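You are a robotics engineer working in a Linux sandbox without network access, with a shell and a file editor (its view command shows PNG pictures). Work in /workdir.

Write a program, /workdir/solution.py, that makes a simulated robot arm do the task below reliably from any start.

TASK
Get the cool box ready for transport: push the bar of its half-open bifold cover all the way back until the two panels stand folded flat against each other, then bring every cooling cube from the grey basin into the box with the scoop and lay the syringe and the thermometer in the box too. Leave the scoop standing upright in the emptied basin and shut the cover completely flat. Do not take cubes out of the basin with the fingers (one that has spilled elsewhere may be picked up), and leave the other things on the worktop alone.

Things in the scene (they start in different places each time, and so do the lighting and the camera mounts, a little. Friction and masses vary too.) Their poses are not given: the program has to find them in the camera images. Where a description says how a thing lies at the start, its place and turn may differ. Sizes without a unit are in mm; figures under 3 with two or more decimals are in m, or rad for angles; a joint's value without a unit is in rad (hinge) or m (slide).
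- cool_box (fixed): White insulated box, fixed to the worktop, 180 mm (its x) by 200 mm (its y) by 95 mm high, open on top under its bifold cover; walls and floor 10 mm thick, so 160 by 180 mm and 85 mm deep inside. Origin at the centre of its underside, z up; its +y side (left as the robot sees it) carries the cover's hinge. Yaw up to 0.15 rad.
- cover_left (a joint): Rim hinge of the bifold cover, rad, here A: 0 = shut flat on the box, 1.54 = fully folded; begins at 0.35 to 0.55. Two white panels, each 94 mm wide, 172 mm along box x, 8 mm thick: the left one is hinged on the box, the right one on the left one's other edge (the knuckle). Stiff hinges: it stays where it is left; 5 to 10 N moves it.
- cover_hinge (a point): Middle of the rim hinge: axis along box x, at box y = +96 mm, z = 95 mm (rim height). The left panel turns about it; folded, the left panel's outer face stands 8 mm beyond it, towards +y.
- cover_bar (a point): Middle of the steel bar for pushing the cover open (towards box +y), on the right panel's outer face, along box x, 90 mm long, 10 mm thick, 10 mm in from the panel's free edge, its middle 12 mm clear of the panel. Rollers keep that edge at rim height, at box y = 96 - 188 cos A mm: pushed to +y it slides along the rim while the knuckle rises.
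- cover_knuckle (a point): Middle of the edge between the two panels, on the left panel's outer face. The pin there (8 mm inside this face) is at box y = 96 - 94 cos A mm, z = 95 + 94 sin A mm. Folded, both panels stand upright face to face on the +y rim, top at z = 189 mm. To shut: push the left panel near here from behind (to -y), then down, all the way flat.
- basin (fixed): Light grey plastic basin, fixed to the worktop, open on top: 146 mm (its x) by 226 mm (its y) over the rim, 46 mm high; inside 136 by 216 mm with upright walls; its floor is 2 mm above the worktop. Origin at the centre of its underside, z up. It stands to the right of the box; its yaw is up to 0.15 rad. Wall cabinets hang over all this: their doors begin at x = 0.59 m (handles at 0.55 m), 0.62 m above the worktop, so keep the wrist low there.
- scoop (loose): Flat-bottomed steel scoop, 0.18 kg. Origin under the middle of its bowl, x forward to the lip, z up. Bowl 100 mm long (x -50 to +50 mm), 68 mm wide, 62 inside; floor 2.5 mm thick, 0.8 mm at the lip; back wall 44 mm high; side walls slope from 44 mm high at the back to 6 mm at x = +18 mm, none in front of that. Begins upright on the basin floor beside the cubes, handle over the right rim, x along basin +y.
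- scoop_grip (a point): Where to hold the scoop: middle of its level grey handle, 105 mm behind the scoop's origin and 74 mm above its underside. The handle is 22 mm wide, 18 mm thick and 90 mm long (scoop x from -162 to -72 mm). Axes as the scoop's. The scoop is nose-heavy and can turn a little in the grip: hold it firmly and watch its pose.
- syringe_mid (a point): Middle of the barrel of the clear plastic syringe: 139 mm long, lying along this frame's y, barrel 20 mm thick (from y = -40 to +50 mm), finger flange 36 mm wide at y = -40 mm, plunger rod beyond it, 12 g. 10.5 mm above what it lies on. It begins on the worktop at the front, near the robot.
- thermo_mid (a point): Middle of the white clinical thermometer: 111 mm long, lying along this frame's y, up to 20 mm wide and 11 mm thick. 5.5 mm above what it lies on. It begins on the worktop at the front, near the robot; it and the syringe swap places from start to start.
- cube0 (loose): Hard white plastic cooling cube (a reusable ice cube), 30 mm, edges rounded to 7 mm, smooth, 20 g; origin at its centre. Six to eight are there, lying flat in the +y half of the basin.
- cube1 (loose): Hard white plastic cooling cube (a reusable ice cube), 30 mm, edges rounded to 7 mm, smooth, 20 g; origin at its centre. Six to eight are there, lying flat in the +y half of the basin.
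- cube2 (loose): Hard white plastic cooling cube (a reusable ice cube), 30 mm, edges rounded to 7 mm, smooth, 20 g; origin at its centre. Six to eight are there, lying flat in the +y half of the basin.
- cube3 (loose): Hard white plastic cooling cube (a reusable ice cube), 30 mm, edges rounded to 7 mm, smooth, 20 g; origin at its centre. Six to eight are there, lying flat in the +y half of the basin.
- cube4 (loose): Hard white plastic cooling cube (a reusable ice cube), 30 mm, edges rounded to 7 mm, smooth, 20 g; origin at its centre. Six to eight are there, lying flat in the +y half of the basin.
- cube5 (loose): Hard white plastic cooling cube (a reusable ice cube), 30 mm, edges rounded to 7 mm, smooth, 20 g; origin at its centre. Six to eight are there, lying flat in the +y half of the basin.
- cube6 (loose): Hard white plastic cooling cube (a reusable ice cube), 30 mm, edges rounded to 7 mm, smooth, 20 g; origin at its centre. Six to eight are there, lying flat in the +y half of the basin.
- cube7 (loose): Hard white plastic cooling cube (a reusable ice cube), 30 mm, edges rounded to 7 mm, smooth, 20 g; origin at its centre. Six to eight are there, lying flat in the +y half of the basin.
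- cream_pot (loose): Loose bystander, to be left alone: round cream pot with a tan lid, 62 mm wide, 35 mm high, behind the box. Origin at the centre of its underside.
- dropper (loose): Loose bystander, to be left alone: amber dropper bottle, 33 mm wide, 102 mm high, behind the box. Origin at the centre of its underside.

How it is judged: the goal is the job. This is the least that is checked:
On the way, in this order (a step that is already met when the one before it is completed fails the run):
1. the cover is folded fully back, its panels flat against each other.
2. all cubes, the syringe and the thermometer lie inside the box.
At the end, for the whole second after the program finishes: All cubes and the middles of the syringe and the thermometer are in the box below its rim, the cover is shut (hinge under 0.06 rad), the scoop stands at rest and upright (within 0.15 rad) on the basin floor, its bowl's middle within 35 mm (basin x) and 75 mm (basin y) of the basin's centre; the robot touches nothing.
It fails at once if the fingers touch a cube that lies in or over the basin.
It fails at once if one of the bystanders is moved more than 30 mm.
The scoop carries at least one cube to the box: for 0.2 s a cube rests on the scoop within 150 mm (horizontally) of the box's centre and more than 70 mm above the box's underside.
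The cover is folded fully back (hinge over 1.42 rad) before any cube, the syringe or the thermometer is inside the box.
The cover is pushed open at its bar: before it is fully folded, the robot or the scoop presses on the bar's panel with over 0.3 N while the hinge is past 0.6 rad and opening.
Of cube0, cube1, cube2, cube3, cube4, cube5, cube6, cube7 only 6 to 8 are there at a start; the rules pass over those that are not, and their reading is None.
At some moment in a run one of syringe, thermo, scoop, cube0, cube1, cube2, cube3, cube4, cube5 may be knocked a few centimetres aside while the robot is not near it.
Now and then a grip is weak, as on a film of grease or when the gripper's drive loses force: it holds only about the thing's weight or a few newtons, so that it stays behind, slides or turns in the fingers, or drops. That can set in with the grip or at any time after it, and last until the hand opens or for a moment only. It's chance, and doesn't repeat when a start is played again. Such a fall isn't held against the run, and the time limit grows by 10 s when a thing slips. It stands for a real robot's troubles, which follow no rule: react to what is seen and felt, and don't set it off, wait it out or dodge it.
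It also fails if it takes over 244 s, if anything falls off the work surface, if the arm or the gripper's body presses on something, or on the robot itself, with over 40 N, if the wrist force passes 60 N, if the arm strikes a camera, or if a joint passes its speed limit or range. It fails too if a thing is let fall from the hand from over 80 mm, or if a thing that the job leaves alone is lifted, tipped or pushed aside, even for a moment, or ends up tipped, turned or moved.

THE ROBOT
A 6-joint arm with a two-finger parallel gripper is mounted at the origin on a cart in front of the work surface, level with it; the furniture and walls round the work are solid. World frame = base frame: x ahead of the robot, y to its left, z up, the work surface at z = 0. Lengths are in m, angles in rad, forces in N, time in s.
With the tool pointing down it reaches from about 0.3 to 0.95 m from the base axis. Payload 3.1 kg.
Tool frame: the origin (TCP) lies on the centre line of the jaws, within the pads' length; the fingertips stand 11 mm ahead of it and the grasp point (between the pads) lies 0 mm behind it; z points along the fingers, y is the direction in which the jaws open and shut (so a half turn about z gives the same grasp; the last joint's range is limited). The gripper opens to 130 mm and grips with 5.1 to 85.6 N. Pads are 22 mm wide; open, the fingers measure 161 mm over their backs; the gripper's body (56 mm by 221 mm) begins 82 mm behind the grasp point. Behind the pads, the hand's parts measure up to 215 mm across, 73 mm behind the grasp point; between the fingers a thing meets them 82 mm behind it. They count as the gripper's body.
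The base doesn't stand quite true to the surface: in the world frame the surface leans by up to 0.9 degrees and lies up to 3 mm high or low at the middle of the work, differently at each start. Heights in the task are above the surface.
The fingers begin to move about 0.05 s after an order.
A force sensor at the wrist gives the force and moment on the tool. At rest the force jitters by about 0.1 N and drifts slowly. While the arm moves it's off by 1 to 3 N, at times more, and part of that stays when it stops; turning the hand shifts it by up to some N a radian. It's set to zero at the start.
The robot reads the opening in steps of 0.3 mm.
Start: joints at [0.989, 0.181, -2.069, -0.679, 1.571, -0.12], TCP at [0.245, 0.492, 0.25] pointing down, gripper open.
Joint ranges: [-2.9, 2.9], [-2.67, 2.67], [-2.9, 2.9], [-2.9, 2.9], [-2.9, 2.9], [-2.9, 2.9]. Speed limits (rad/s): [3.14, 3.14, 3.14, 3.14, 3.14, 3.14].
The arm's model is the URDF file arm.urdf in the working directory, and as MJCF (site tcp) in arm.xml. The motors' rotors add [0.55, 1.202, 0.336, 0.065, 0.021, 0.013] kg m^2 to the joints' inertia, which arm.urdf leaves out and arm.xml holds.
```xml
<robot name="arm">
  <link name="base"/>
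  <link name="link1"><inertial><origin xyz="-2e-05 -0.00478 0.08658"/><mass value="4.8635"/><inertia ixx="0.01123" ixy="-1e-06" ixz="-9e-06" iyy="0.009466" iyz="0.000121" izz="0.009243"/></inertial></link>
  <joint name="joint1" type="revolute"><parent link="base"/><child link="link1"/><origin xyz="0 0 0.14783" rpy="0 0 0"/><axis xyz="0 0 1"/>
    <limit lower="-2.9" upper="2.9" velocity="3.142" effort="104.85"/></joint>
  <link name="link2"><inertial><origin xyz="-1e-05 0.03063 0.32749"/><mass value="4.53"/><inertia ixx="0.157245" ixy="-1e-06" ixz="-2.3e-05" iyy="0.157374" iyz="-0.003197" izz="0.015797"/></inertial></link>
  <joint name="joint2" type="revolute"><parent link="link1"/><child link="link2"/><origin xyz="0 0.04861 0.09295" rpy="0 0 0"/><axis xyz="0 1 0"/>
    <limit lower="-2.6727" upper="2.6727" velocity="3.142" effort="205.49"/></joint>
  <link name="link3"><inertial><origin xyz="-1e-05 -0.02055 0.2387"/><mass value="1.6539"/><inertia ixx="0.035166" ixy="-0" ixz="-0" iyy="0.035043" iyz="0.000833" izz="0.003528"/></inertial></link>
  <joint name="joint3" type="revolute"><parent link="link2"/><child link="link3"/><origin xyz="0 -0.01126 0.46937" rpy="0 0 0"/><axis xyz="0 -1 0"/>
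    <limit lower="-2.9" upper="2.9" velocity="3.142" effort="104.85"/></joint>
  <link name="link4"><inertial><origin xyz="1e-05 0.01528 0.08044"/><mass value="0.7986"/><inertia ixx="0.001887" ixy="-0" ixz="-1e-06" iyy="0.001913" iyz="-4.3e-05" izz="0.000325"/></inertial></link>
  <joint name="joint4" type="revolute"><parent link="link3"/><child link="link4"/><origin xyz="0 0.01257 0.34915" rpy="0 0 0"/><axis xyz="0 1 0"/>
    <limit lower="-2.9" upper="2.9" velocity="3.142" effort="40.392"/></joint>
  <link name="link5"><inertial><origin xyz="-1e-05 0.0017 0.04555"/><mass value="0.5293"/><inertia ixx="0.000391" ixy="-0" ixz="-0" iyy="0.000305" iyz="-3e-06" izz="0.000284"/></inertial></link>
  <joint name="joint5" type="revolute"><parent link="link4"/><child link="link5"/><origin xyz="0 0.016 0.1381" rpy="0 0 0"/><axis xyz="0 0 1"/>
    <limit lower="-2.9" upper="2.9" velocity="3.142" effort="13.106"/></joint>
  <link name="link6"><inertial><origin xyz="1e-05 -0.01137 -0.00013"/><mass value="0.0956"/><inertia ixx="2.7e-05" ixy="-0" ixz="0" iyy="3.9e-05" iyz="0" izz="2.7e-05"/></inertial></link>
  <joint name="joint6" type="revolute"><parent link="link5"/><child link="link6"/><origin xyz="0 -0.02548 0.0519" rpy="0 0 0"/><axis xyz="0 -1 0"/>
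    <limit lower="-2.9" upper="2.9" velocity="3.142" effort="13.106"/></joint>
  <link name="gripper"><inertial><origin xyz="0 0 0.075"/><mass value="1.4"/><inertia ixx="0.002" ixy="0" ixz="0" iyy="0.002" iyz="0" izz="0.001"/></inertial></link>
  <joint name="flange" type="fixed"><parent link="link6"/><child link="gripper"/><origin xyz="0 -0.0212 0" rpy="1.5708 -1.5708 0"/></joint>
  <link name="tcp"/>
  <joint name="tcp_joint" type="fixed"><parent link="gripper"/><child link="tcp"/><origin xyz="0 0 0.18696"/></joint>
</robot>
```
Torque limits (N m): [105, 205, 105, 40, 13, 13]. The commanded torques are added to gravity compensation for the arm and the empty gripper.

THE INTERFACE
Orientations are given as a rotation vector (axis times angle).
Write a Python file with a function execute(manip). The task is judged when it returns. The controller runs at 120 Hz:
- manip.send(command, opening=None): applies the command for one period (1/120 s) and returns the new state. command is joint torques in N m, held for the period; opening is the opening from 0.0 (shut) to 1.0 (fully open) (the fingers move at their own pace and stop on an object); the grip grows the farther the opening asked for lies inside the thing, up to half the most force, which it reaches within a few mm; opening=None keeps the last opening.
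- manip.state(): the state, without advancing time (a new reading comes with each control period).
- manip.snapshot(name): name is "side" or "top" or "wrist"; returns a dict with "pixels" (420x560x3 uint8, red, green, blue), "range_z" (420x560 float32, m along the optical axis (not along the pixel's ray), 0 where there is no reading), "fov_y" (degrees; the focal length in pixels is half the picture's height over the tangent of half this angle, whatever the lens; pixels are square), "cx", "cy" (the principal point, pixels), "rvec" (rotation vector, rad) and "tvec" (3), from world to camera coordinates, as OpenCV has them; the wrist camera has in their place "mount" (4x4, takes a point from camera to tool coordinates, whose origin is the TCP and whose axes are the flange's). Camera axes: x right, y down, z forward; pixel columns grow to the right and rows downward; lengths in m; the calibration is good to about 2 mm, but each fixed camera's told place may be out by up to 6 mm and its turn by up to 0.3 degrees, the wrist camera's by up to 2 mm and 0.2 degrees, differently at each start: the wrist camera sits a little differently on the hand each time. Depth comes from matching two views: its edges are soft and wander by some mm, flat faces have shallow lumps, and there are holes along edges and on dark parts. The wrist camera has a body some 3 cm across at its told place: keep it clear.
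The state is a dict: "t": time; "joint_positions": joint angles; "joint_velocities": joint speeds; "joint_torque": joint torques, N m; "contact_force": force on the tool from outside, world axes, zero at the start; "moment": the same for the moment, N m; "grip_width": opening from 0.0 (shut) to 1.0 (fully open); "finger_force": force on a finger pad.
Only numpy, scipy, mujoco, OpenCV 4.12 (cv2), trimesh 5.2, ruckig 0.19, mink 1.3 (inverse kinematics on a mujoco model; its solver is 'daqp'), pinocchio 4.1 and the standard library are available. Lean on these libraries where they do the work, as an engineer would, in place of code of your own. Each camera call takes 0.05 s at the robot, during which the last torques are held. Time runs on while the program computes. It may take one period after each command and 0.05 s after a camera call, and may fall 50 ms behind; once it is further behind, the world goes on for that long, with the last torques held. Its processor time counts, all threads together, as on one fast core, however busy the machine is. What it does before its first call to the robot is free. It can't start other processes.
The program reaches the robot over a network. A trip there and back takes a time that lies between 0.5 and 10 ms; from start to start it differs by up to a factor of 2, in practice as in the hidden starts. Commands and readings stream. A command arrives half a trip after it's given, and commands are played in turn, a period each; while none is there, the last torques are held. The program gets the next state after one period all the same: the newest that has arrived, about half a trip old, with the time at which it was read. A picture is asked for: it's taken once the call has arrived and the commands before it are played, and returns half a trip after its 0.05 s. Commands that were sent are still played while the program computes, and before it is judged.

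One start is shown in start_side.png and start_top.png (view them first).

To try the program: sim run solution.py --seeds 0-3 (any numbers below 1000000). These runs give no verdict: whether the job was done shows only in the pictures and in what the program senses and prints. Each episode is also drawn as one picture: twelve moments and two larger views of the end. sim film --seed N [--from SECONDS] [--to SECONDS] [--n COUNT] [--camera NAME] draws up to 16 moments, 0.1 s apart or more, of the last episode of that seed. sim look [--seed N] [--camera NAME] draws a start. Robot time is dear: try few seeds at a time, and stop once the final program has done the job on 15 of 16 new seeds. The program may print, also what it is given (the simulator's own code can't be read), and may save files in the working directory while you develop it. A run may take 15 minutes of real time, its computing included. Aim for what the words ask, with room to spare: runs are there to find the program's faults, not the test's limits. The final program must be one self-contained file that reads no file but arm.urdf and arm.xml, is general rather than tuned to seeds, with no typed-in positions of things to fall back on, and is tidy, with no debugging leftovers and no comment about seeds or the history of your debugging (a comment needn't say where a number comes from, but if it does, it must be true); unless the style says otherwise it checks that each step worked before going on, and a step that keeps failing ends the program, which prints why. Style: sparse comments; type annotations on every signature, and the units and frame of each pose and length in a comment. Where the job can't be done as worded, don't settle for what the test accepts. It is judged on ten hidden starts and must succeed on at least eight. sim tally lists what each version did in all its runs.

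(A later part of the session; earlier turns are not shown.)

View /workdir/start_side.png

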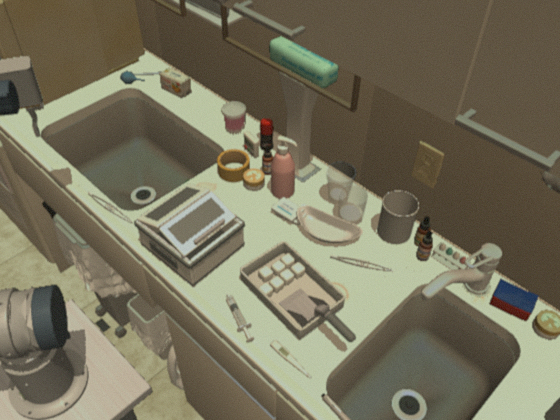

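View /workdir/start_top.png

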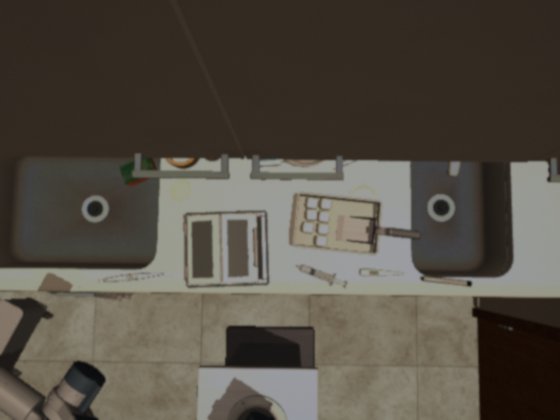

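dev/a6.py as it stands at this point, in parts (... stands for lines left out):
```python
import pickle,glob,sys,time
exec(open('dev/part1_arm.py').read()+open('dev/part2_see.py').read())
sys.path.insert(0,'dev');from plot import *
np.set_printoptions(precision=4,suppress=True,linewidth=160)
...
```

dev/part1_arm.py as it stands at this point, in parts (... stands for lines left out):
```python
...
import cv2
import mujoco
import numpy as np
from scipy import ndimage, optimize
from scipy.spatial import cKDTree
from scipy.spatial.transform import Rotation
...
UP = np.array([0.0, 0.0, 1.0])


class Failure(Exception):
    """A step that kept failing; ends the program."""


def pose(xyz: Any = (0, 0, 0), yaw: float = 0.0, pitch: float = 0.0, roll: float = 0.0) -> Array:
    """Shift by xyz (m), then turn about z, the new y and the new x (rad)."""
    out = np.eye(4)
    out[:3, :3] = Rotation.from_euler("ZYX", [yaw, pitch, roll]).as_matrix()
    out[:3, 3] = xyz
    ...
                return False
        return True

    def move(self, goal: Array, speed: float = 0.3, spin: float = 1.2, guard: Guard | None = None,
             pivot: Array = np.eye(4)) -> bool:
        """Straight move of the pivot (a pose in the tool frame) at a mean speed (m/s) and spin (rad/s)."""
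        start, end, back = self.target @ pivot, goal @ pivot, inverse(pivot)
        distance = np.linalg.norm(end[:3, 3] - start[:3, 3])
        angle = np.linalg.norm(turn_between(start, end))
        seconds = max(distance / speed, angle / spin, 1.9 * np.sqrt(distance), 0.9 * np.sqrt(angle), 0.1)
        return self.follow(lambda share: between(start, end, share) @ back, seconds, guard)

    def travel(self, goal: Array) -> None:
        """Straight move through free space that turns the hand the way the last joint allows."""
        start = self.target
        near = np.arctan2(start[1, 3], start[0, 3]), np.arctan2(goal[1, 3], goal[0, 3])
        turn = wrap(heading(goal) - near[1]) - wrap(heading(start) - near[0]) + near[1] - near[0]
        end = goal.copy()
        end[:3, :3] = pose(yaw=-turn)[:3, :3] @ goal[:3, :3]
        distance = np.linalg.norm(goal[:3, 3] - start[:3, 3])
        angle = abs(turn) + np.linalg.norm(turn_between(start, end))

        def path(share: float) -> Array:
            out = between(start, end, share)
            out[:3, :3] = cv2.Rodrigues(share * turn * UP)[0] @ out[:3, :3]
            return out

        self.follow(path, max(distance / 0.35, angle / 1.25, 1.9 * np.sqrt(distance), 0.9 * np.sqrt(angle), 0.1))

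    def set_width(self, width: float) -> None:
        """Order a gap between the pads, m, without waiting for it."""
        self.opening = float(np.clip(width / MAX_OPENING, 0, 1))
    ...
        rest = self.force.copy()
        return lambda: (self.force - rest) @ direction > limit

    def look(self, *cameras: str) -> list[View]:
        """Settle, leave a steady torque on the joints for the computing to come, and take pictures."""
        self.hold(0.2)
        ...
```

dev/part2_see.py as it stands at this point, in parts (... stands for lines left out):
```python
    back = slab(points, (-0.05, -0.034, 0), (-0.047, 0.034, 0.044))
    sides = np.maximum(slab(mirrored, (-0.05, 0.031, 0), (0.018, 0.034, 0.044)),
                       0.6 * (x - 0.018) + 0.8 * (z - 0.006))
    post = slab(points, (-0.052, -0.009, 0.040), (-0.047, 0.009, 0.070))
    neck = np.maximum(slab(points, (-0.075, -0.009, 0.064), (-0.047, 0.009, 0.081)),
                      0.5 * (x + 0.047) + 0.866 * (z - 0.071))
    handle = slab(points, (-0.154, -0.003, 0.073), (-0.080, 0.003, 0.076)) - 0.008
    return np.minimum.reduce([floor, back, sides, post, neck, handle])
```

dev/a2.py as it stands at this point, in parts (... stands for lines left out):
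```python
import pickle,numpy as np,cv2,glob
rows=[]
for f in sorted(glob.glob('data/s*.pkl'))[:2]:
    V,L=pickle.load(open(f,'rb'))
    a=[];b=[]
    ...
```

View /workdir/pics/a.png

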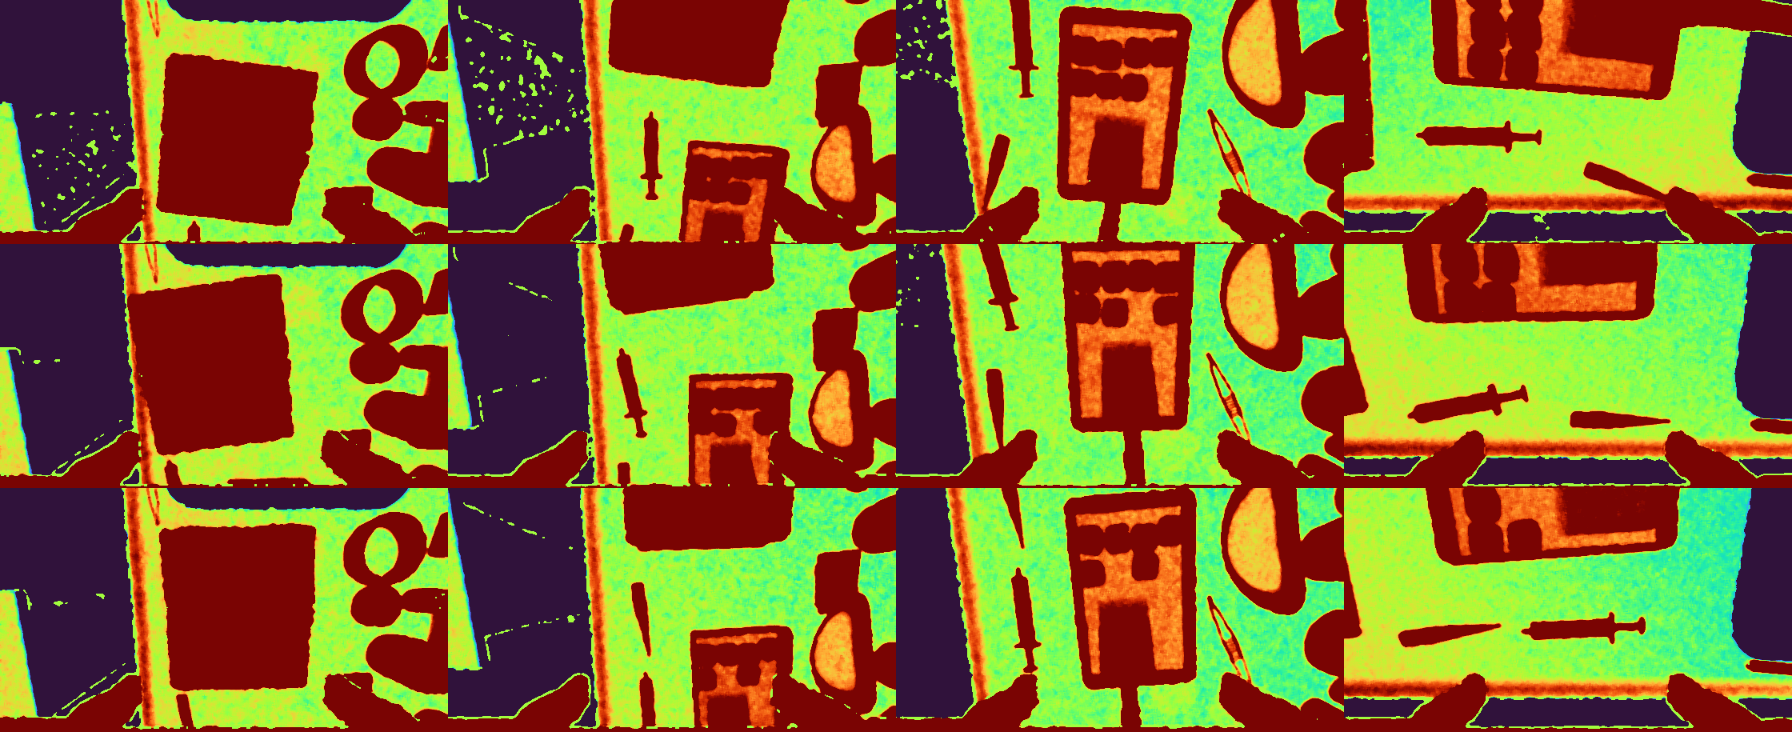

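```bash
cd /workdir; python - <<'E'
s=open('dev/part1_arm.py').read()
a=s.index('    def move(self');b=s.index('    def set_width')
s=s[:a]+'''    def move(self, goal: Array, speed: float = 0.3, spin: float = 1.2, guard: Guard | None = None,
             pivot: Array = np.eye(4)) -> bool:
        """Straight move of the pivot (a pose in the tool frame) at a mean speed (m/s) and spin (rad/s).

        The hand turns the way round that the last joint's range allows.
        """
        bearings = [np.arctan2(tool[1, 3], tool[0, 3]) for tool in (self.target, goal)]
        turn = (wrap(heading(goal) - bearings[1]) + bearings[1]
                - wrap(heading(self.target) - bearings[0]) - bearings[0])
        start, end, back = self.target @ pivot, goal @ pivot, inverse(pivot)
        end[:3, :3] = pose(yaw=-turn)[:3, :3] @ end[:3, :3]
        distance = np.linalg.norm(end[:3, 3] - start[:3, 3])
        angle = abs(turn) + np.linalg.norm(turn_between(start, end))

        def path(share: float) -> Array:
            out = between(start, end, share)
            out[:3, :3] = cv2.Rodrigues(share * turn * UP)[0] @ out[:3, :3]
            return out @ back

        seconds = max(distance / speed, angle / spin, 2.0 * np.sqrt(distance), 0.9 * np.sqrt(angle), 0.1)
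        return self.follow(path, seconds, guard)

'''+s[b:]
s=s.replace('''    def look(self''','''    def bumped(self, limit: float) -> Guard:
        """Guard that fires once the force has changed by limit (N) in any direction."""
        rest = self.force.copy()
        return lambda: np.linalg.norm(self.force - rest) > limit

    def look(self''')
s=s.replace('''class Failure(Exception):
    """A step that kept failing; ends the program."""
''','''class Failure(Exception):
    """A step that kept failing; ends the program."""


class Slip(Exception):
    """The thing in the hand has moved in the fingers or left them."""
''').replace("from scipy import ndimage, optimize","from scipy import ndimage")
open('dev/part1_arm.py','w').write(s)
s=open('dev/part2_see.py').read()
s=s.replace("post = slab(points, (-0.052, -0.009, 0.040), (-0.047, 0.009, 0.070))","post = slab(points, (-0.052, -0.008, 0.025), (-0.045, 0.008, 0.070))").replace("(-0.075, -0.009, 0.064), (-0.047, 0.009, 0.081)","(-0.075, -0.008, 0.064), (-0.045, 0.008, 0.082)").replace("0.5 * (x + 0.047) + 0.866 * (z - 0.071)","0.5 * (x + 0.045) + 0.866 * (z - 0.071)")
s+='''

def best_scoop(view: View, guesses: list[Array], tries: int) -> tuple[Array, float]:
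    """Fit the scoop from the most promising guesses. Returns its pose and the area (m^2) that agrees."""
    spacing = 0.004
    fine = View(thinned(view.points, spacing), view.eye)
    coarse = View(thinned(fine.points, 0.009), view.eye)

    def score(sample: View, guess: Array, scale: float) -> float:
        return agreement(scoop_shape(sample.cloud(guess)), scale)

    guesses = sorted(guesses, key=lambda guess: -score(coarse, guess, 0.008))[:tries]
    fits = [SCOOP_SURFACE.fit(coarse, guess, ANY_WAY, (0.006, 0.003)) for guess in guesses]
    best = max(fits, key=lambda guess: score(fine, guess, 0.003))
    best = SCOOP_SURFACE.fit(fine, best, ANY_WAY, (0.002, 0.001))
    return best, score(fine, best, 0.003) * spacing ** 2


def scoop_guesses(points: Array) -> list[Array]:
    """Scoop poses that put the handle on some bar-shaped patch of the points."""
    points = thinned(points, 0.004)
    tree = cKDTree(points)
    guesses, used = [], []
    for seed in thinned(points, 0.015):
        patch = points[tree.query_ball_point(seed, 0.030)]
        if len(patch) < 40:
            continue
        middle = patch.mean(0)
        spread, axes = np.linalg.eigh(np.cov(patch.T))
        if spread[2] < 3 * spread[1] or spread[1] < 0.003 ** 2 or any(np.linalg.norm(middle - u) < 0.02 for u in used):
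            continue
        used.append(middle)
        for along in (axes[:, 2], -axes[:, 2]):
            handle = pose(middle - 0.007 * UP, np.arctan2(along[1], along[0]), -np.arcsin(along[2]))
            guesses += [handle @ pose(roll=roll) @ pose((back, 0, -HANDLE[2]))
                        for roll in np.arange(0, 2 * np.pi, np.pi / 6) for back in (0.085, 0.105, 0.125)]
    return guesses


@dataclass
class Thing:
    """Something to be put into the box with the fingers."""
    name: str
    middle: Array  # m, worktop frame, at the height of its top
    yaw: float  # of its length, worktop frame
    ends: Array  # m, its extent along that direction from the middle
    width: float  # m
    thickness: float  # m

    def reversed(self) -> Thing:
        return Thing(self.name, self.middle, self.yaw + np.pi, -self.ends[::-1], self.width, self.thickness)


def as_rod(cells: Array) -> Thing | None:
    """The syringe or the thermometer, if a patch of height map cells (m) is shaped like one."""
    middle = cells.mean(0)
    axis = np.linalg.eigh(np.cov(cells[:, :2].T))[1][:, 1]
    along = (cells[:, :2] - middle[:2]) @ axis
    across = (cells[:, :2] - middle[:2]) @ np.array([-axis[1], axis[0]])
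    centre = np.abs(along) < 0.012
    if np.ptp(along) < 0.065 or centre.sum() < 20 or np.ptp(across[centre]) > 0.03 or np.ptp(along) > 0.155:
        return None
    middle[2] = np.percentile(cells[centre, 2], 80)
    slope = np.polyfit(along, cells[:, 2], 1)[0]
    length = np.ptp(along) * np.hypot(1, slope)
    lying = middle[2] < 0.027
    syringe = middle[2] > 0.017 and length > 0.1 if lying else length > 0.12
    name, full, thickness = ("syringe", 0.139, 0.021) if syringe else ("thermometer", 0.111, 0.011)
    unseen = max(0.0, full - np.ptp(along)) * (0.5 if syringe else 0.8)
    ends = np.array([along.min() - unseen, along.max() + unseen])
    return Thing(name, middle, float(np.arctan2(axis[1], axis[0])), ends, 0.020, thickness)


def find_things(heights: HeightMap, mask: Array) -> list[Thing]:
    """Cubes, syringe and thermometer among the masked cells of a height map in the worktop's frame."""
    things = []
    for part in heights.parts(mask, 60):
        rod = as_rod(heights.points(part))
        if rod:
            things.append(rod)
            continue
        alone = HeightMap(np.where(part, heights.height, 0), heights.low, heights.cell)
        tops = cube_tops(alone, 0.0)
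        for top in tops:
            cells = heights.points(part & (heights.height > top[2] - 0.008))
            cells = cells[np.linalg.norm(cells[:, :2] - top[:2], axis=1) < 0.021]
            if len(cells) > 60:
                yaw = np.radians(cv2.minAreaRect((cells[:, :2] * 1000).astype(np.float32))[2])
                things.append(Thing("cube", top, yaw, np.array([-CUBE, CUBE]) / 2, CUBE, CUBE))
        if not len(tops):  # syringe and thermometer touching each other
            thick = ndimage.binary_dilation(ndimage.binary_opening(part & (heights.height > 0.015), iterations=2),
                                            iterations=2) & part
            pieces = heights.parts(thick, 60) + heights.parts(part & ~thick, 60)
            things += [rod for piece in pieces if (rod := as_rod(heights.points(piece)))]
    return things
'''
open('dev/part2_see.py','w').write(s)
E
cat > dev/part3_job.py <<'E'


# Planning.

ALONG_Y = np.pi / 2
GRIP_LEAN = 0.17  # rad; leaning the fingers towards the bowl keeps the lip in the wrist camera's view
USUAL_GRIP = inverse(tool_down(HANDLE, 0.0, GRIP_LEAN))  # the scoop's pose in the tool frame
DIG_PITCH, CARRY_PITCH, POUR_PITCH = 0.09, -0.24, 0.80  # rad, nose down
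STEEPEST_DIG = 0.95  # rad
CARRY_HEIGHT = 0.135  # m, of the lip over the worktop
FINGER_HALF = np.array([0.011, 0.008])  # m, half a finger's section, tool x and y


@dataclass
class Stroke:
    """A push of the scoop up to the +y wall of frame, which is the basin's frame or that turned by half."""
    frame: Array
    lane: float  # m, frame x of the scoop's middle
    start: float  # m, frame y at which the lip is set down
    behind: list[tuple[float, float]]  # m, frame y and height of what the bowl has to clear

    def pitch(self, lip: float) -> float:
        """Least nose-down pitch (rad) with the lip on the floor at frame y = lip (m)."""
        needed = [min(np.arccos(np.clip((lip - y - 0.004) / BOWL_LENGTH, 0, 1)), np.arctan2(height + 0.005, lip - y - 0.003))
                  for y, height in self.behind]
        return max(DIG_PITCH, *needed)


def plan_stroke(basin: Array, cubes: Array, failed: list[Stroke]) -> Stroke:
    """The stroke that promises most of the cubes (their tops, m, basin frame)."""
    options = []
    reach = BASIN_INSIDE[0] - BOWL_HALF_WIDTH - 0.002
    for sign in (1, -1):
        frame = basin @ pose(yaw=0.0 if sign > 0 else np.pi)
        for lane in np.linspace(-reach, reach, 17):
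            aside, along = np.abs(sign * cubes[:, 0] - lane), sign * cubes[:, 1]
            touched = aside < BOWL_HALF_WIDTH + 0.014
            for start in np.arange(-0.076, 0.068, 0.004):
                if np.any(touched & (np.abs(along - start) < 0.024)):
                    continue
                ahead = touched & (along > start)
                caught = ahead & (aside < 0.024)
                if not caught.any():
                    continue
                behind = [(y + 0.018, z) for y, z in zip(along[touched & ~ahead], cubes[touched & ~ahead, 2])]
                stroke = Stroke(frame, lane, start, [(-BASIN_INSIDE[1], BASIN_RIM), *behind])
                pitch = stroke.pitch(start)
                if pitch > STEEPEST_DIG:
                    continue
                repeats = sum(np.allclose(old.frame[:2, 0], frame[:2, 0], atol=0.1) and abs(old.lane - lane) < 0.006
                              for old in failed)
                run_up = along[ahead].min() - start
                options.append((min(caught.sum(), 4) - 0.45 * (ahead & ~caught).sum() - 300 * np.mean(aside[caught] ** 2)
                                - 0.4 * pitch - 3 * abs(run_up - 0.034) - 0.6 * repeats - (1.6 if sign < 0 else 0), stroke))
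    if not options:
        raise Failure("the scoop cannot get behind the cubes left in the basin")
    return max(options, key=lambda option: option[0])[1]


def highest(cells: Array, low: Any, high: Any, default: float) -> float:
    """Height (m) of the highest cell within a rectangle."""
    inside = (cells[:, 0] > low[0]) & (cells[:, 0] < high[0]) & (cells[:, 1] > low[1]) & (cells[:, 1] < high[1])
    return float(cells[inside, 2].max(initial=default))


def under_fingers(cells: Array, gap: float, default: float) -> float:
    """Highest of the cells (m, about the TCP, jaws along y) under fingers that stand gap (m) apart."""
    mirrored = np.column_stack([cells[:, 0], np.abs(cells[:, 1]), cells[:, 2]])
    return highest(mirrored, (-FINGER_HALF[0] - 0.002, gap / 2 - 0.002),
                   (FINGER_HALF[0] + 0.002, gap / 2 + 2 * FINGER_HALF[1] + 0.002), default)


def plan_grasp(thing: Thing, cells: Array) -> tuple[Thing, float]:
    """Where along and across the thing the fingers have room, and their gap (m). cells: worktop frame, m."""
    cells = cells[np.linalg.norm(cells[:, :2] - thing.middle[:2], axis=1) < 0.09]
    underside = thing.middle[2] - thing.thickness
    options = []
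    for turn, shift in ([(0.0, 0.0), (np.pi / 2, 0.0)] if thing.name == "cube" else
                        [(0.0, shift) for shift in (0.0, 0.01, -0.01, 0.02, -0.02)]):
        place = pose((*thing.middle[:2], 0), thing.yaw + turn) @ pose((shift, 0, 0))
        local = apply(inverse(place), cells)
        held = Thing(thing.name, place[:3, 3] + thing.middle[2] * UP, thing.yaw + turn, thing.ends - shift,
                     thing.width, thing.thickness)
        hand = highest(local, (-0.035, -0.115), (0.035, 0.115), 0.0) - (underside + 0.082)
        for slack in (0.026, 0.018, 0.011):
            blocked = under_fingers(local, thing.width + slack, 0.0) - underside
            options.append((10 * max(blocked - 0.005, hand, 0) + abs(shift) - slack, held, thing.width + slack))
    return min(options, key=lambda option: option[0])[1:]


def plan_rest(thing: Thing, cells: Array) -> tuple[Array, float]:
    """Lowest steady place in the box for a held thing, among cells (m, box frame).

    Returns a pose in the box frame, on what the thing will lie on, x along its length, and the gap to open to (m).
    """
    cells = thinned(cells[cells[:, 2] > BOX_FLOOR + 0.006], 0.004)
    half, gap = (0.019 if thing.name != "thermometer" else 0.012), thing.width + 0.012
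    outline = np.array([(end, side, 0) for end in thing.ends for side in (-0.012, 0.012)])
    bar_y = apply(right_panel(COVER_FOLDED), BAR)[1] - BAR_RADIUS
    options = []
    for yaw in -ALONG_Y + np.linspace(-0.45, 0.45, 7):
        turned = apply(pose(yaw=-yaw), cells)
        for x in np.arange(-0.045, 0.046, 0.0075):
            for y in np.arange(-0.066, 0.02, 0.006):
                place = pose((x, y, 0), yaw)
                corners = apply(place, outline)
                reach = gap / 2 + 2 * FINGER_HALF[1]
                room = min(BOX_INSIDE[0] - np.abs(corners[:, 0]).max(), BOX_INSIDE[1] + corners[:, 1].min(),
                           bar_y - corners[:, 1].max(), BOX_INSIDE[0] - abs(x) - reach - 0.004,
                           BOX_INSIDE[1] + y - reach * abs(np.cos(yaw)) - 0.014,
                           bar_y - y - 0.11 * abs(np.cos(yaw)) - 0.016)
                if room < -0.01:
                    continue
                local = turned - place[:3, 3] @ place[:3, :3]
                fore = highest(local, (0, -half), (thing.ends[1], half), BOX_FLOOR)
                aft = highest(local, (thing.ends[0], -half), (0, half), BOX_FLOOR)
                level = max(fore, aft, under_fingers(local, gap - 0.004, BOX_FLOOR) - 0.004)
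                cost = level + 0.6 * (level - min(fore, aft)) + 12 * max(0.0, 0.006 - room) - 0.2 * min(room, 0.015)
                options.append((cost, shifted(place, level * UP)))
    return min(options, key=lambda option: option[0])[1], gap


class Job:
    """The steps of the task, and what is known about the scene."""

    def __init__(self, arm: Arm) -> None:
        self.arm = arm
        self.worktop, self.box, self.basin = np.eye(4), np.eye(4), np.eye(4)
        self.cover = 0.0  # hinge angle, rad
        self.keep_off = np.zeros(0, bool)  # worktop cells of the things to be left alone
        self.grip: Array | None = None  # the scoop's pose in the tool frame while it is held
        self.loads = 0

    def report(self, text: str) -> None:
        print(f"{self.arm.time:6.1f} s  {text}")

    def run(self) -> None:
        self.survey()
        self.open_cover()
        for _ in range(3):
            self.empty_basin()
            self.pack_by_hand()
            if self.basin_is_done():
                break
        else:
            raise Failure("the basin does not end up empty with the scoop upright in it")
        self.shut_cover()

    # Looking.

    def rise(self, height: float) -> None:
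        """Lift the TCP straight up to at least this height (m)."""
        if height > self.arm.target[2, 3] + 0.002:
            self.arm.move(shifted(self.arm.target, (height - self.arm.target[2, 3]) * UP))

    def look_from(self, frame: Array, xyz: Any, lean: float = 0.09) -> View:
        """Wrist view with the TCP at xyz (m, in the frame) and the camera towards the frame's +y."""
        self.arm.move(frame @ tool_down(xyz, ALONG_Y, lean))
        return self.arm.look("wrist")[0]

    def look_at_box(self) -> View:
        return self.look_from(self.box, (0, -0.07, 0.27))

    def look_at_basin(self) -> View:
        return self.look_from(self.basin, (0, -0.085, 0.24))

    def look_around(self) -> list[View]:
        """Views of the box, of the worktop in front and of the basin."""
        front = between(self.box, self.basin, 0.75)
        return [self.look_at_box(), self.look_from(front, (-0.09, -0.04, 0.26)), self.look_at_basin()]

    def loose_points(self, view: View, margin: float = 0.004) -> Array:
        """Points over the worktop that are not part of it, the basin or the box (margin: m)."""
        local = view.cloud(self.worktop)
        points = view.points[(local[:, 2] > 0.005) & (local[:, 2] < 0.3)
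                             & np.all((local[:, :2] > WORK_LOW) & (local[:, :2] < WORK_HIGH), 1)]
        points = points[basin_shape(apply(inverse(self.basin), points)) > margin]
        local = apply(inverse(self.box), points)
        return points[(box_body_shape(local) > 1.5 * margin) & (cover_shape(local, self.cover) > 2 * margin)]

    def worktop_map(self, points: Array) -> HeightMap:
        return HeightMap.of(apply(inverse(self.worktop), points), WORK_LOW, WORK_HIGH)

    def loose_map(self, views: list[View], scoop: Array) -> tuple[HeightMap, Array]:
        """Height map of what is loose, the scoop and what lies well down in the box excepted, and its mask."""
        points = np.vstack([self.loose_points(view) for view in views])
        points = points[scoop_shape(apply(inverse(scoop), points)) > 0.006]
        in_box = apply(inverse(self.box), points)
        inside = within(in_box, BOX_INSIDE)
        too_high = inside & (in_box[:, 2] > BOX_RIM - 0.004) & (in_box[:, 1] < 0.055)
        heights = self.worktop_map(points[~inside | (in_box[:, 2] > 0.055) & (too_high.sum() > 40)])
        return heights, ndimage.binary_opening(heights.height > 0.005, np.ones((2, 2)))

    def survey(self) -> None:
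        """Find worktop, box, basin and scoop, and mark what is to be left alone."""
        top, side = self.arm.look("top", "side")
        self.worktop = fit_worktop(top.points)
        box, basin = rough_places(np.vstack([top.cloud(self.worktop), side.cloud(self.worktop)]))
        self.box, self.basin = self.worktop @ box, self.worktop @ basin
        views = self.look_around()
        self.worktop = fit_worktop(np.vstack([view.points for view in views]))
        self.box, self.cover = fit_box(views[0], self.worktop @ box)
        self.basin = fit_basin(views[2], self.worktop @ basin)
        scoop = self.find_scoop([views[2]])
        heights, mask = self.loose_map(views, scoop)
        cells = heights.points(mask)
        others = ~within(apply(inverse(self.basin) @ self.worktop, cells), BASIN_HALF, 0.012)
        others &= ~within(apply(inverse(self.box) @ self.worktop, cells), BOX_HALF, 0.02)
        rods = [thing for thing in find_things(heights, mask) if thing.name != "cube"]
        spot = (inverse(self.worktop) @ self.basin)[:2, 3] - (0.15, 0)  # in front of the basin
        for name in ("syringe", "thermometer"):
            found = [rod for rod in rods if rod.name == name and rod.middle[0] < spot[0] + 0.15]
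            if not found:
                raise Failure(f"the {name} cannot be found")
            rod = min(found, key=lambda rod: np.linalg.norm(rod.middle[:2] - spot))
            others &= ~within(apply(inverse(pose(rod.middle, rod.yaw)), cells), np.array([0.09, 0.03]))
        mask[mask] = others
        self.keep_off = np.zeros_like(mask)
        for part in heights.parts(mask, 25):
            self.keep_off |= part
        self.keep_off = ndimage.binary_dilation(self.keep_off, iterations=5)
        self.report(f"{len(self.cubes_in_basin(views[2], scoop))} cubes in the basin, cover at {self.cover:.2f} rad")

    def find_scoop(self, views: list[View]) -> Array:
        """The scoop's pose, from the view that shows most of it."""
        found = []
        for view in views:
            loose = View(self.loose_points(view), view.eye)
            if self.keep_off.size:
                index = ((loose.cloud(self.worktop)[:, :2] - WORK_LOW) / CELL).astype(int)
                loose.points = loose.points[~self.keep_off[tuple(index.T)]]
            else:
                loose.points = loose.points[within(loose.cloud(self.basin), BASIN_HALF + (0.02, 0.14))]
            guesses = scoop_guesses(loose.points)
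            if guesses:
                found.append(best_scoop(loose, guesses, 6))
        scoop, area = max(found, key=lambda fit: fit[1], default=(None, 0.0))
        if area < 0.002:
            raise Failure("the scoop cannot be found")
        return scoop

    def cubes_in_basin(self, view: View, scoop: Array) -> Array:
        """Tops of the cubes in the basin, m, basin frame."""
        local = view.cloud(self.basin)
        local = local[within(local, BASIN_INSIDE, -0.003) & (local[:, 2] < 0.07)]
        local = local[scoop_shape(apply(inverse(scoop) @ self.basin, local)) > 0.005]
        return cube_tops(HeightMap.of(local, -BASIN_INSIDE, BASIN_INSIDE), BASIN_FLOOR)

    def read_cover(self) -> None:
        self.cover = cover_angle(cover_points(self.look_at_box(), self.box))

    # The cover.

    def open_cover(self) -> None:
        """Push the bar back with the side of the shut fingers."""
        arm, lean = self.arm, 0.35

        def at_bar(angle: float, back: float = 0.0) -> Array:
            bar = apply(right_panel(angle), BAR) - (0, back, 0)
            return self.box @ tool_down(bar, ALONG_Y, lean) @ pose((-FINGER_HALF[0] - BAR_RADIUS, 0, 0.002))

        arm.set_width(0.0)
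        for _ in range(3):
            start = self.cover
            arm.move(shifted(at_bar(start, 0.014), (0, -0.03, 0.09)))
            arm.move(at_bar(start, 0.014), 0.12, guard=arm.bumped(12))
            arm.hold(0.1)
            guard = arm.pushed(-self.box[:3, 1], 26)
            if (arm.move(at_bar(start), 0.04, guard=guard)
                    and arm.follow(lambda share: at_bar(start + share * (1.47 - start)), 3.0, guard)):
                arm.move(at_bar(COVER_FOLDED, -0.008), 0.02, guard=arm.pushed(-self.box[:3, 1], 12))
            arm.move(shifted(arm.target, -0.02 * self.box[:3, 1] + 0.012 * UP))
            arm.move(shifted(arm.target, -0.04 * self.box[:3, 1] + 0.1 * UP))
            self.read_cover()
            self.report(f"cover pushed back to {self.cover:.2f} rad")
            if self.cover > 1.48:
                return
        raise Failure("the cover does not fold back")

    def shut_cover(self) -> None:
        """Follow the left panel down with the fingertips, near the knuckle."""
        arm = self.arm

        def at_panel(angle: float, clear: float = 0.0) -> Array:
            spot = apply(left_panel(angle), (0, PANEL - 0.016, PANEL_THICKNESS + clear))
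            lean = -0.12 - 0.2 * angle / COVER_FOLDED
            return self.box @ tool_down(spot, ALONG_Y, lean) @ pose((FINGER_HALF[0], 0, -FINGERTIP))

        arm.set_width(0.0)
        for _ in range(3):
            start = self.cover
            self.rise(0.24)
            behind = at_panel(start, 0.018)
            arm.move(shifted(behind, (0.24 - behind[2, 3]) * UP))
            arm.move(behind, 0.12, guard=arm.bumped(12))
            guard = arm.bumped(30)
            if arm.move(at_panel(start), 0.04, guard=guard):
                arm.follow(lambda share: at_panel(start + share * (0.06 - start)), 0.6 + 2.0 * start, guard)
            if not guard():
                arm.move(at_panel(0.0, -0.008), 0.015, guard=arm.pushed(UP, 14))
            arm.move(shifted(arm.target, 0.015 * (self.box[:3, 1] * np.sin(self.cover) + UP)))
            self.rise(0.24)
            self.read_cover()
            self.report(f"cover pushed shut to {self.cover:.2f} rad")
            if self.cover < 0.04:
                return
        raise Failure("the cover does not shut")

    # The scoop.

    def lip_at(self, frame: Array, xyz: Any, pitch: float) -> Array:
        """Tool pose that puts the held scoop's lip at xyz (m, in the frame), pointing along +y, nose down by pitch."""
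        return frame @ pose(xyz, ALONG_Y, pitch) @ inverse(self.grip @ LIP)

    def move_scoop(self, goal: Array, speed: float = 0.25, spin: float = 1.0) -> None:
        if not self.arm.move(goal, speed, spin, self.arm.bumped(14), self.grip @ LIP):
            raise Slip("the scoop ran into something")

    def hold_on(self) -> None:
        """From now on, raise Slip if the fingers close any further."""
        held = self.arm.width

        def watch() -> None:
            if self.arm.width < 0.6 * held:
                self.arm.watch = None
                raise Slip("it dropped from the fingers")

        self.arm.watch = watch

    def let_go(self, gap: float) -> None:
        self.arm.watch = None
        self.arm.set_width(gap)
        self.arm.wait_for_fingers()

    def take_scoop(self, search: bool) -> None:
        """Grasp the handle; with search, look for the scoop beyond the basin too."""
        arm = self.arm
        arm.set_width(0.056)
        self.rise(0.2)
        scoop = self.find_scoop(self.look_around() if search else [self.look_at_basin()])
        above = pose((*apply(scoop, HANDLE)[:2], 0), heading(scoop) - ALONG_Y)
        view = self.look_from(above, (0, 0, max(0.2, apply(scoop, HANDLE)[2] + 0.1)))
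        scoop = best_scoop(View(self.loose_points(view), view.eye), [scoop], 1)[0]
        _, pitch, roll = Rotation.from_matrix(scoop[:3, :3]).as_euler("ZYX")
        grasp = (pose(apply(scoop, HANDLE), heading(scoop), np.clip(pitch, -0.35, 0.7), np.clip(wrap(roll, np.pi), -0.4, 0.4))
                 @ tool_down((0, 0, 0), 0.0, GRIP_LEAN))
        arm.move(shifted(grasp, 0.04 * UP))
        reached = arm.move(grasp, 0.08, guard=arm.bumped(10))
        if reached:
            arm.set_width(0.0)
            arm.wait_for_fingers()
        if not reached or not 0.014 < arm.width < 0.030:
            raise Slip("the handle was missed")
        self.grip = inverse(arm.tool) @ scoop
        self.hold_on()
        arm.move(shifted(arm.target, 0.10 * UP), 0.15)
        self.check_scoop(settling=True)

    def read_grip(self, view: View) -> Array | None:
        """The held scoop's pose in the tool frame, or None if it is not seen there."""
        tool = self.arm.tool
        local = view.cloud(tool)
        near = View(view.points[(np.abs(local[:, 1]) < 0.09) & (np.linalg.norm(local, axis=1) < 0.22)], view.eye)
        near.points = self.loose_points(near)
        guesses = [tool @ pose(pitch=-turn) @ pose((slide, 0, 0)) @ self.grip
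                   for turn in np.arange(-0.3, 1.3, 0.1) for slide in (-0.015, 0.0, 0.015, 0.03)]
        scoop, area = best_scoop(near, guesses, 2)
        return inverse(tool) @ scoop if area > 0.0015 else None

    def check_scoop(self, settling: bool = False) -> View:
        """Look at the held scoop and update its pose in the hand; raise Slip if it has turned or slid."""
        view = self.arm.look("wrist")[0]
        before, seen = self.grip, self.read_grip(view)
        if seen is None:
            raise Slip("the scoop is not where it was held")
        self.grip = seen
        turned = np.linalg.norm(turn_between(before, seen))
        slid = np.linalg.norm(apply(seen, HANDLE) - apply(before, HANDLE))
        if turned > (0.2 if settling else 0.12) or slid > 0.008 or np.linalg.norm(turn_between(USUAL_GRIP, seen)) > 0.25:
            raise Slip(f"the scoop turned by {turned:.2f} rad and slid by {1000 * slid:.0f} mm")
        return view

    def cubes_on_scoop(self, view: View) -> int:
        local = view.cloud(self.arm.tool @ self.grip)
        local = local[within(local, np.array([0.07, 0.05])) & (local[:, 2] > 0.008) & (local[:, 2] < 0.07)]
        return len(cube_tops(HeightMap.of(local[scoop_shape(local) > 0.004], (-0.07, -0.05), (0.07, 0.05)), 0.002))

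    def look_past_scoop(self) -> tuple[View, Array]:
        """With the scoop held beside the basin, view the basin. Returns the view and the cubes in it."""
        self.move_scoop(self.lip_at(self.basin, (-0.125, 0.075, CARRY_HEIGHT), 0.0))
        view = self.check_scoop()
        return view, self.cubes_in_basin(view, self.arm.tool @ self.grip)

    def dig(self, stroke: Stroke) -> int:
        """Slide the scoop under the cubes and lift it. Returns how many it holds."""
        arm, frame, lane = self.arm, stroke.frame, stroke.lane
        pitch = stroke.pitch(stroke.start)
        self.move_scoop(self.lip_at(frame, (0.9 * lane, stroke.start, 0.11), pitch))
        frame = fit_basin(self.check_scoop(), frame)
        self.move_scoop(self.lip_at(frame, (0.9 * lane, stroke.start, 0.03), pitch), 0.15)
        self.move_scoop(self.lip_at(frame, (lane, stroke.start, BASIN_FLOOR + 0.006), pitch), 0.06)
        arm.hold(0.2)
        arm.move(self.lip_at(frame, (lane, stroke.start, BASIN_FLOOR - 0.005), pitch), 0.01, guard=arm.pushed(UP, 1.5))
        floor = (inverse(frame) @ arm.target @ self.grip @ LIP)[2, 3]
        end = BASIN_INSIDE[1] - 0.001

        def sliding(share: float) -> Array:
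            lip = stroke.start + share * (end - stroke.start)
            return self.lip_at(frame, (lane, lip, floor), stroke.pitch(lip))

        arm.follow(sliding, max((end - stroke.start) / 0.055, 3 * (pitch - DIG_PITCH), 1.2), arm.pushed(-frame[:3, 1], 14))
        lip = (inverse(frame) @ arm.tool @ self.grip @ LIP)[1, 3] - 0.0015
        self.move_scoop(self.lip_at(frame, (0.97 * lane, lip, 0.034), CARRY_PITCH), 0.04, 0.35)
        self.move_scoop(self.lip_at(frame, (0.9 * lane, lip - 0.015, CARRY_HEIGHT), CARRY_PITCH), 0.12)
        return self.cubes_on_scoop(self.check_scoop())

    def pour(self) -> None:
        """Carry the load over, lower the bowl into the box and tip it."""
        x = (0.03, 0.03, -0.03, 0.0)[self.loads % 4]
        y = (0.035, 0.0, 0.03, 0.0)[self.loads % 4]
        self.loads += 1
        self.move_scoop(self.lip_at(self.box, (x, 0.035, CARRY_HEIGHT), CARRY_PITCH), 0.2)
        self.move_scoop(self.lip_at(self.box, (x, 0.035, 0.075), 0.05), 0.12)
        for pitch in (POUR_PITCH, POUR_PITCH + 0.2):
            self.move_scoop(self.lip_at(self.box, (x, y, 0.062), pitch), 0.1, 0.6)
            self.arm.hold(0.2)
            self.move_scoop(self.lip_at(self.box, (x, y - 0.02, 0.115), pitch), 0.1)
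            if not self.cubes_on_scoop(self.check_scoop()):
                break
        self.move_scoop(self.lip_at(self.box, (x, y - 0.03, CARRY_HEIGHT), 0.2))

    def set_scoop_down(self, cubes: Array) -> None:
        """Stand the scoop in the basin, clear of the cubes (m, basin frame). One that hangs is laid over its lip."""
        arm = self.arm
        spots = [(x, y) for x in np.linspace(-0.028, 0.028, 9) for y in np.linspace(0.012, 0.098, 9)]

        def cost(spot: tuple[float, float]) -> float:
            overlap = np.minimum(0.052 - np.abs(cubes[:, 0] - spot[0]), 0.07 - np.abs(cubes[:, 1] - spot[1] + 0.05))
            return 50 * np.maximum(overlap, 0).sum() + abs(spot[0]) + abs(spot[1] - 0.03)

        x, y = min(spots, key=cost)
        hanging = max(0.0, -turn_between(USUAL_GRIP, self.grip)[1] - 0.1)
        above = self.lip_at(self.basin, (x, y, CARRY_HEIGHT - 0.02), hanging)
        self.rise(above[2, 3])
        arm.move(above, 0.2, guard=arm.bumped(20))
        arm.move(self.lip_at(self.basin, (x, y, BASIN_FLOOR + 0.008), hanging), 0.12, guard=arm.bumped(8))
        arm.hold(0.15)
        arm.move(self.lip_at(self.basin, (x, y, BASIN_FLOOR - 0.002), hanging), 0.015, guard=arm.pushed(UP, 1.5))
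        if hanging:
            start = arm.target

            def laying(share: float) -> Array:
                tcp = [self.lip_at(self.basin, (x, y, 0), hanging * left)[:3, 3] for left in (1, 1 - share)]
                return shifted(start, tcp[1] - tcp[0])

            arm.follow(laying, 0.5 + 2 * hanging, arm.bumped(15))
        self.release_scoop()

    def release_scoop(self) -> None:
        self.let_go(0.056)
        self.grip = None
        self.arm.move(shifted(self.arm.target, 0.05 * UP))

    def recover_scoop(self) -> bool:
        """After a slip, stand the scoop in the basin if it is still held. Returns whether it was."""
        arm = self.arm
        try:
            arm.step(arm.target)
            arm.hold(0.4)
            if self.grip is not None and arm.width > 0.012:
                arm.move(shifted(arm.target, max(0.0, 0.28 - arm.target[2, 3]) * UP), 0.12, guard=arm.bumped(20))
                arm.move(self.basin @ tool_down((-0.05, -0.07, 0.29), ALONG_Y, GRIP_LEAN), 0.15, 0.8, arm.bumped(20))
                view = arm.look("wrist")[0]
                seen = self.read_grip(view)
                self.grip = self.grip if seen is None else seen
                self.set_scoop_down(self.cubes_in_basin(view, arm.tool @ self.grip))
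                return True
        except Slip as slip:
            self.report(f"scoop lost: {slip}")
            arm.step(arm.target)
        self.release_scoop()
        return False

    def empty_basin(self) -> None:
        """Scoop all cubes into the box and stand the scoop in the basin."""
        failed: list[Stroke] = []
        slips, search = 0, False
        while True:
            try:
                if self.grip is None:
                    self.take_scoop(search)
                view, cubes = self.look_past_scoop()
                if self.cubes_on_scoop(view):
                    self.pour()
                    continue
                if not len(cubes):
                    self.set_scoop_down(cubes)
                    return
                stroke = plan_stroke(self.basin, cubes, failed)
                load = self.dig(stroke)
                self.report(f"scooped {load} of {len(cubes)} cubes")
                if load:
                    failed.clear()
                    self.pour()
                else:
                    failed.append(stroke)
            except Slip as slip:
                self.report(f"taking the scoop anew: {slip}")
                slips += 1
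                search = not self.recover_scoop()
            if len(failed) > 4 or slips > 5 or self.loads > 10:
                raise Failure("the cubes cannot be scooped out of the basin")

    def basin_is_done(self) -> bool:
        """Whether the basin is empty and the scoop stands upright in it."""
        view = self.look_at_basin()
        scoop = self.find_scoop([view])
        local = inverse(self.basin) @ scoop
        standing = local[2, 2] > np.cos(0.08) and abs(local[0, 3]) < 0.03 and abs(local[1, 3]) < 0.065
        return standing and local[2, 3] < 0.008 and not len(self.cubes_in_basin(view, scoop))

    # Syringe, thermometer and spilled cubes.

    def things_outside(self, views: list[View], scoop: Array) -> list[Thing]:
        """What still has to go into the box by hand. Cubes in the basin are the scoop's business."""
        heights, mask = self.loose_map(views, scoop)
        to_basin = inverse(self.basin) @ self.worktop
        return [thing for thing in find_things(heights, mask & ~self.keep_off)
                if thing.name != "cube" or not within(apply(to_basin, [thing.middle]), BASIN_HALF, 0.004)[0]]

    def pack_by_hand(self) -> None:
        """Lay spilled cubes, syringe and thermometer in the box, until none is seen outside it."""
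        setbacks = 0
        for _ in range(14):
            self.arm.set_width(0.08)
            self.rise(0.2)
            views = self.look_around()
            scoop = self.find_scoop([views[2]])
            things = self.things_outside(views, scoop)
            if not things:
                return
            things.sort(key=lambda thing: ("cube", "thermometer", "syringe").index(thing.name))
            thing = things[setbacks // 2 % len(things)]
            try:
                self.lay_in_box(self.pick(thing, views, scoop), views[0])
                self.report(f"{thing.name} laid in the box")
            except Slip as slip:
                self.report(f"{thing.name}: {slip}")
                setbacks += 1
                self.arm.step(self.arm.target)
                self.let_go(min(self.arm.width, thing.width) + 0.02)
            if setbacks > 6:
                break
        raise Failure("not everything could be laid in the box")

    def pick(self, thing: Thing, views: list[View], scoop: Array) -> Thing:
        """Grasp a thing from above after a closer look. Returns it as held, its length along tool x."""
        arm = self.arm

        def facing_right(found: Thing) -> Thing:
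            bearing = np.arctan2(found.middle[1], found.middle[0])
            return found.reversed() if abs(wrap(found.yaw - bearing + 0.9)) > np.pi / 2 else found

        thing = facing_right(thing)
        height = max(0.17, thing.middle[2] + 0.1)
        above = self.worktop @ tool_down((*thing.middle[:2], height), thing.yaw)
        arm.move(shifted(above, max(0.0, 0.21 - height) * UP))
        close = arm.look("wrist")[0]
        same = [other for other in self.things_outside([close], scoop)
                if other.name == thing.name and np.linalg.norm(other.middle - thing.middle) < 0.06]
        if not same:
            raise Slip("it is not where it was seen")
        thing = min(same, key=lambda other: np.linalg.norm(other.middle - thing.middle))
        heights = self.worktop_map(np.vstack([close.points, *(view.points for view in views)]))
        thing, gap = plan_grasp(thing, heights.points(np.isfinite(heights.height)))
        thing = facing_right(thing)
        tips = max(0.0015, thing.middle[2] - thing.thickness + (0.006 if thing.name == "cube" else 0.0))
        grasp = self.worktop @ tool_down((*thing.middle[:2], tips + FINGERTIP), thing.yaw)
        arm.set_width(gap)
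        arm.move(shifted(grasp, (height - tips - FINGERTIP) * UP))
        if not arm.move(shifted(grasp, 0.025 * UP), 0.2, guard=arm.bumped(10)):
            raise Slip("the way down to it is blocked")
        arm.hold(0.1)
        if not arm.move(grasp, 0.04, guard=arm.pushed(UP, 6)):
            arm.move(shifted(arm.target, 0.0015 * UP))
        arm.set_width(0.0)
        arm.wait_for_fingers()
        if not 0.008 < arm.width < thing.width + 0.014:
            raise Slip("the fingers missed it")
        self.hold_on()
        return thing

    def lay_in_box(self, thing: Thing, view: View) -> None:
        """Carry the held thing round the basin, never over it, and lower it onto what is in the box."""
        arm = self.arm
        local = view.cloud(self.box)
        heights = HeightMap.of(local[within(local, BOX_INSIDE, -0.004) & (local[:, 2] < BOX_RIM - 0.008)], -BOX_INSIDE, BOX_INSIDE)
        rest, gap = plan_rest(thing, heights.points(np.isfinite(heights.height)))
        over_underside = FINGERTIP + (0.006 if thing.name == "cube" else 0.0015)
        lowest = BOX_RIM - 0.073 + 0.005  # the hand's wide parts stay above the rim
        goal = self.box @ tool_down((*rest[:2, 3], max(lowest, rest[2, 3] + over_underside + 0.001)), heading(rest))
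        above = shifted(goal, (0.145 - goal[2, 3]) * UP)
        arm.move(shifted(arm.target, max(0.02, 0.145 - arm.target[2, 3]) * UP), 0.15)
        if thing.name == "cube":
            x, y, _ = apply(inverse(self.basin), arm.target[:3, 3])
            side = (BASIN_HALF[0] + 0.04) * (1 if x > BASIN_HALF[0] else -1)
            corners = [(side, y)] if y < -BASIN_HALF[1] and abs(x) < abs(side) else []
            corners += [(side, BASIN_HALF[1] + 0.04)] if y < BASIN_HALF[1] else []
            for corner in corners:
                arm.move(shifted(arm.target, apply(self.basin, (*corner, 0.145)) - arm.target[:3, 3]), 0.25)
        arm.move(above, 0.25)
        if arm.move(shifted(goal, 0.015 * UP), 0.12, guard=arm.pushed(UP, 6)):
            arm.hold(0.1)
            arm.move(goal, 0.03, guard=arm.pushed(UP, 3))
        self.let_go(max(gap, arm.width + 0.008))
        arm.move(shifted(arm.target, (0.2 - arm.target[2, 3]) * UP), 0.2)


def execute(manip: Any) -> None:
    job = Job(Arm(manip))
    try:
        job.run()
        job.report("done")
    except Failure as failure:
        job.report(f"giving up: {failure}")
    job.arm.watch = None
    job.arm.hold(0.3)
    job.arm.send(job.arm.integral)
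E
cat > dev/tail.py <<'E'


# ---- development logging
import pickle, time as _t, traceback
_D=dict(shots=[],log=[],ev=[])
_mv=make_view
def make_view(shot,tool):
    _D['shots'].append((_A[0].time,dict(shot,range_z=shot['range_z'].astype('f4')),tool)); return _mv(shot,tool)
_A=[]
_send=Arm.send
def _s(self,tq):
    s=self.state
    _D['log'].append(np.r_[s['t'],s['contact_force'],s['moment'],s['grip_width']*130,s['finger_force'],s['joint_positions'],self.q_ref])
    _send(self,tq)
Arm.send=_s
def _wrap(name):
    f=getattr(Job,name)
    def g(self,*a,**k):
        t=self.arm.time
        try: r=f(self,*a,**k); return r
        finally: _D['ev'].append((name,t,self.arm.time,None if self.grip is None else self.grip.copy(),[x.__dict__ for x in a if isinstance(x,(Stroke,Thing))]))
    setattr(Job,name,g)
for _n in 'survey open_cover shut_cover take_scoop check_scoop dig pour set_scoop_down recover_scoop pick lay_in_box'.split(): _wrap(_n)
_run=Job.run
def _r(self):
    _A.append(self.arm)
    try: _run(self)
    except Failure: raise
    except Exception: traceback.print_exc(file=__import__('sys').stdout)
    finally:
        _D['job']={k:v for k,v in self.__dict__.items() if k!='arm'}
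        n='r%d'%(abs(self.box[0,3]*1e7+self.basin[1,3]*1e9)%100000); print('log',n)
        _D['log']=np.array(_D['log']); pickle.dump(_D,open('data/%s.pkl'%n,'wb'))
Job.run=_r
E
cat > build.sh <<'E'
cd /workdir; cat dev/part1_arm.py dev/part2_see.py dev/part3_job.py > solution.py; cat solution.py dev/tail.py > dev/logged.py
E
mv build.sh dev/; sh dev/build.sh
cat > dev/a7.py <<'E'
import pickle,glob,sys,time
sys.path.insert(0,'.');from solution import *
np.set_printoptions(precision=4,suppress=True,linewidth=160)
def conv(v):
    d=apply(inverse(v['camera']),v['points'])[...,2]; ok=np.isfinite(d)&~(np.hypot(*np.gradient(d))*v['focal']/d>4.5)&(d>.2)
    return View(v['points'][ok],v['camera'][:3,3])
for f in sorted(glob.glob('data/s*.pkl')):
    V,L=pickle.load(open(f,'rb'));V={k:conv(v) for k,v in V.items()}
    class A:
        time=0
        def look(s,*a): return [V[n] for n in a]
    j=Job(A());vs=[V['box'],V['mid'],V['basin']];j.look_around=lambda:vs
    t=time.time();j.survey();print(time.time()-t);t=time.time();S=j.find_scoop([vs[2]]);print(time.time()-t,(inverse(j.basin)@S)[:3,3])
    t=time.time();T=j.things_outside(vs,S);print(time.time()-t,*T,sep='\n')
    t=time.time();c=j.cubes_in_basin(vs[2],S);st=plan_stroke(j.basin,c,[]);print(time.time()-t,st.lane,st.start,st.pitch(st.start))
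    t=time.time();print(plan_rest(T[0],np.zeros((1,3)))[0][:3,3],time.time()-t)
E
python dev/a7.py
```

```text
   0.0 s  7 cubes in the basin, cover at 0.47 rad
0.5077223777770996
0.34114933013916016 [ 0.     -0.0545 -0.0016]
0.05774736404418945
Thing(name='syringe', middle=array([ 0.4423, -0.113 ,  0.0205]), yaw=1.561228859882511, ends=array([-0.0759,  0.066 ]), width=0.02, thickness=0.021)
Thing(name='thermometer', middle=array([ 0.3875, -0.2804,  0.0107]), yaw=1.2139663427696896, ends=array([-0.0672,  0.0466]), width=0.02, thickness=0.011)
0.02230978012084961 -0.032 6.938893903907228e-17 0.09
[-0.0225 -0.018   0.01  ] 0.038527488708496094
   0.0 s  7 cubes in the basin, cover at 0.42 rad
0.5007081031799316
0.34519076347351074 [ 0.0007 -0.0515  0.0036]
0.06090974807739258
Thing(name='syringe', middle=array([ 0.4123, -0.1006,  0.0207]), yaw=1.7682022397349193, ends=array([-0.072 ,  0.0673]), width=0.02, thickness=0.021)
Thing(name='thermometer', middle=array([ 0.3924, -0.2675,  0.0111]), yaw=1.544093472048392, ends=array([-0.0656,  0.0467]), width=0.02, thickness=0.011)
0.018626689910888672 -0.032 -0.003999999999999934 0.09
[-0.03  -0.012  0.01 ] 0.04054546356201172
   0.0 s  6 cubes in the basin, cover at 0.38 rad
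0.5226261615753174
0.3881058692932129 [-0.0146 -0.0512  0.0036]
0.058261871337890625
Thing(name='syringe', middle=array([ 0.435 , -0.2285,  0.0205]), yaw=1.631005537752617, ends=array([-0.0742,  0.0658]), width=0.02, thickness=0.021)
Thing(name='thermometer', middle=array([ 0.4277, -0.0685,  0.0114]), yaw=1.7160600347679522, ends=array([-0.0694,  0.0489]), width=0.02, thickness=0.011)
0.018985748291015625 0.0 0.004000000000000073 0.09
[-0.03  -0.018  0.01 ] 0.040602684020996094
```

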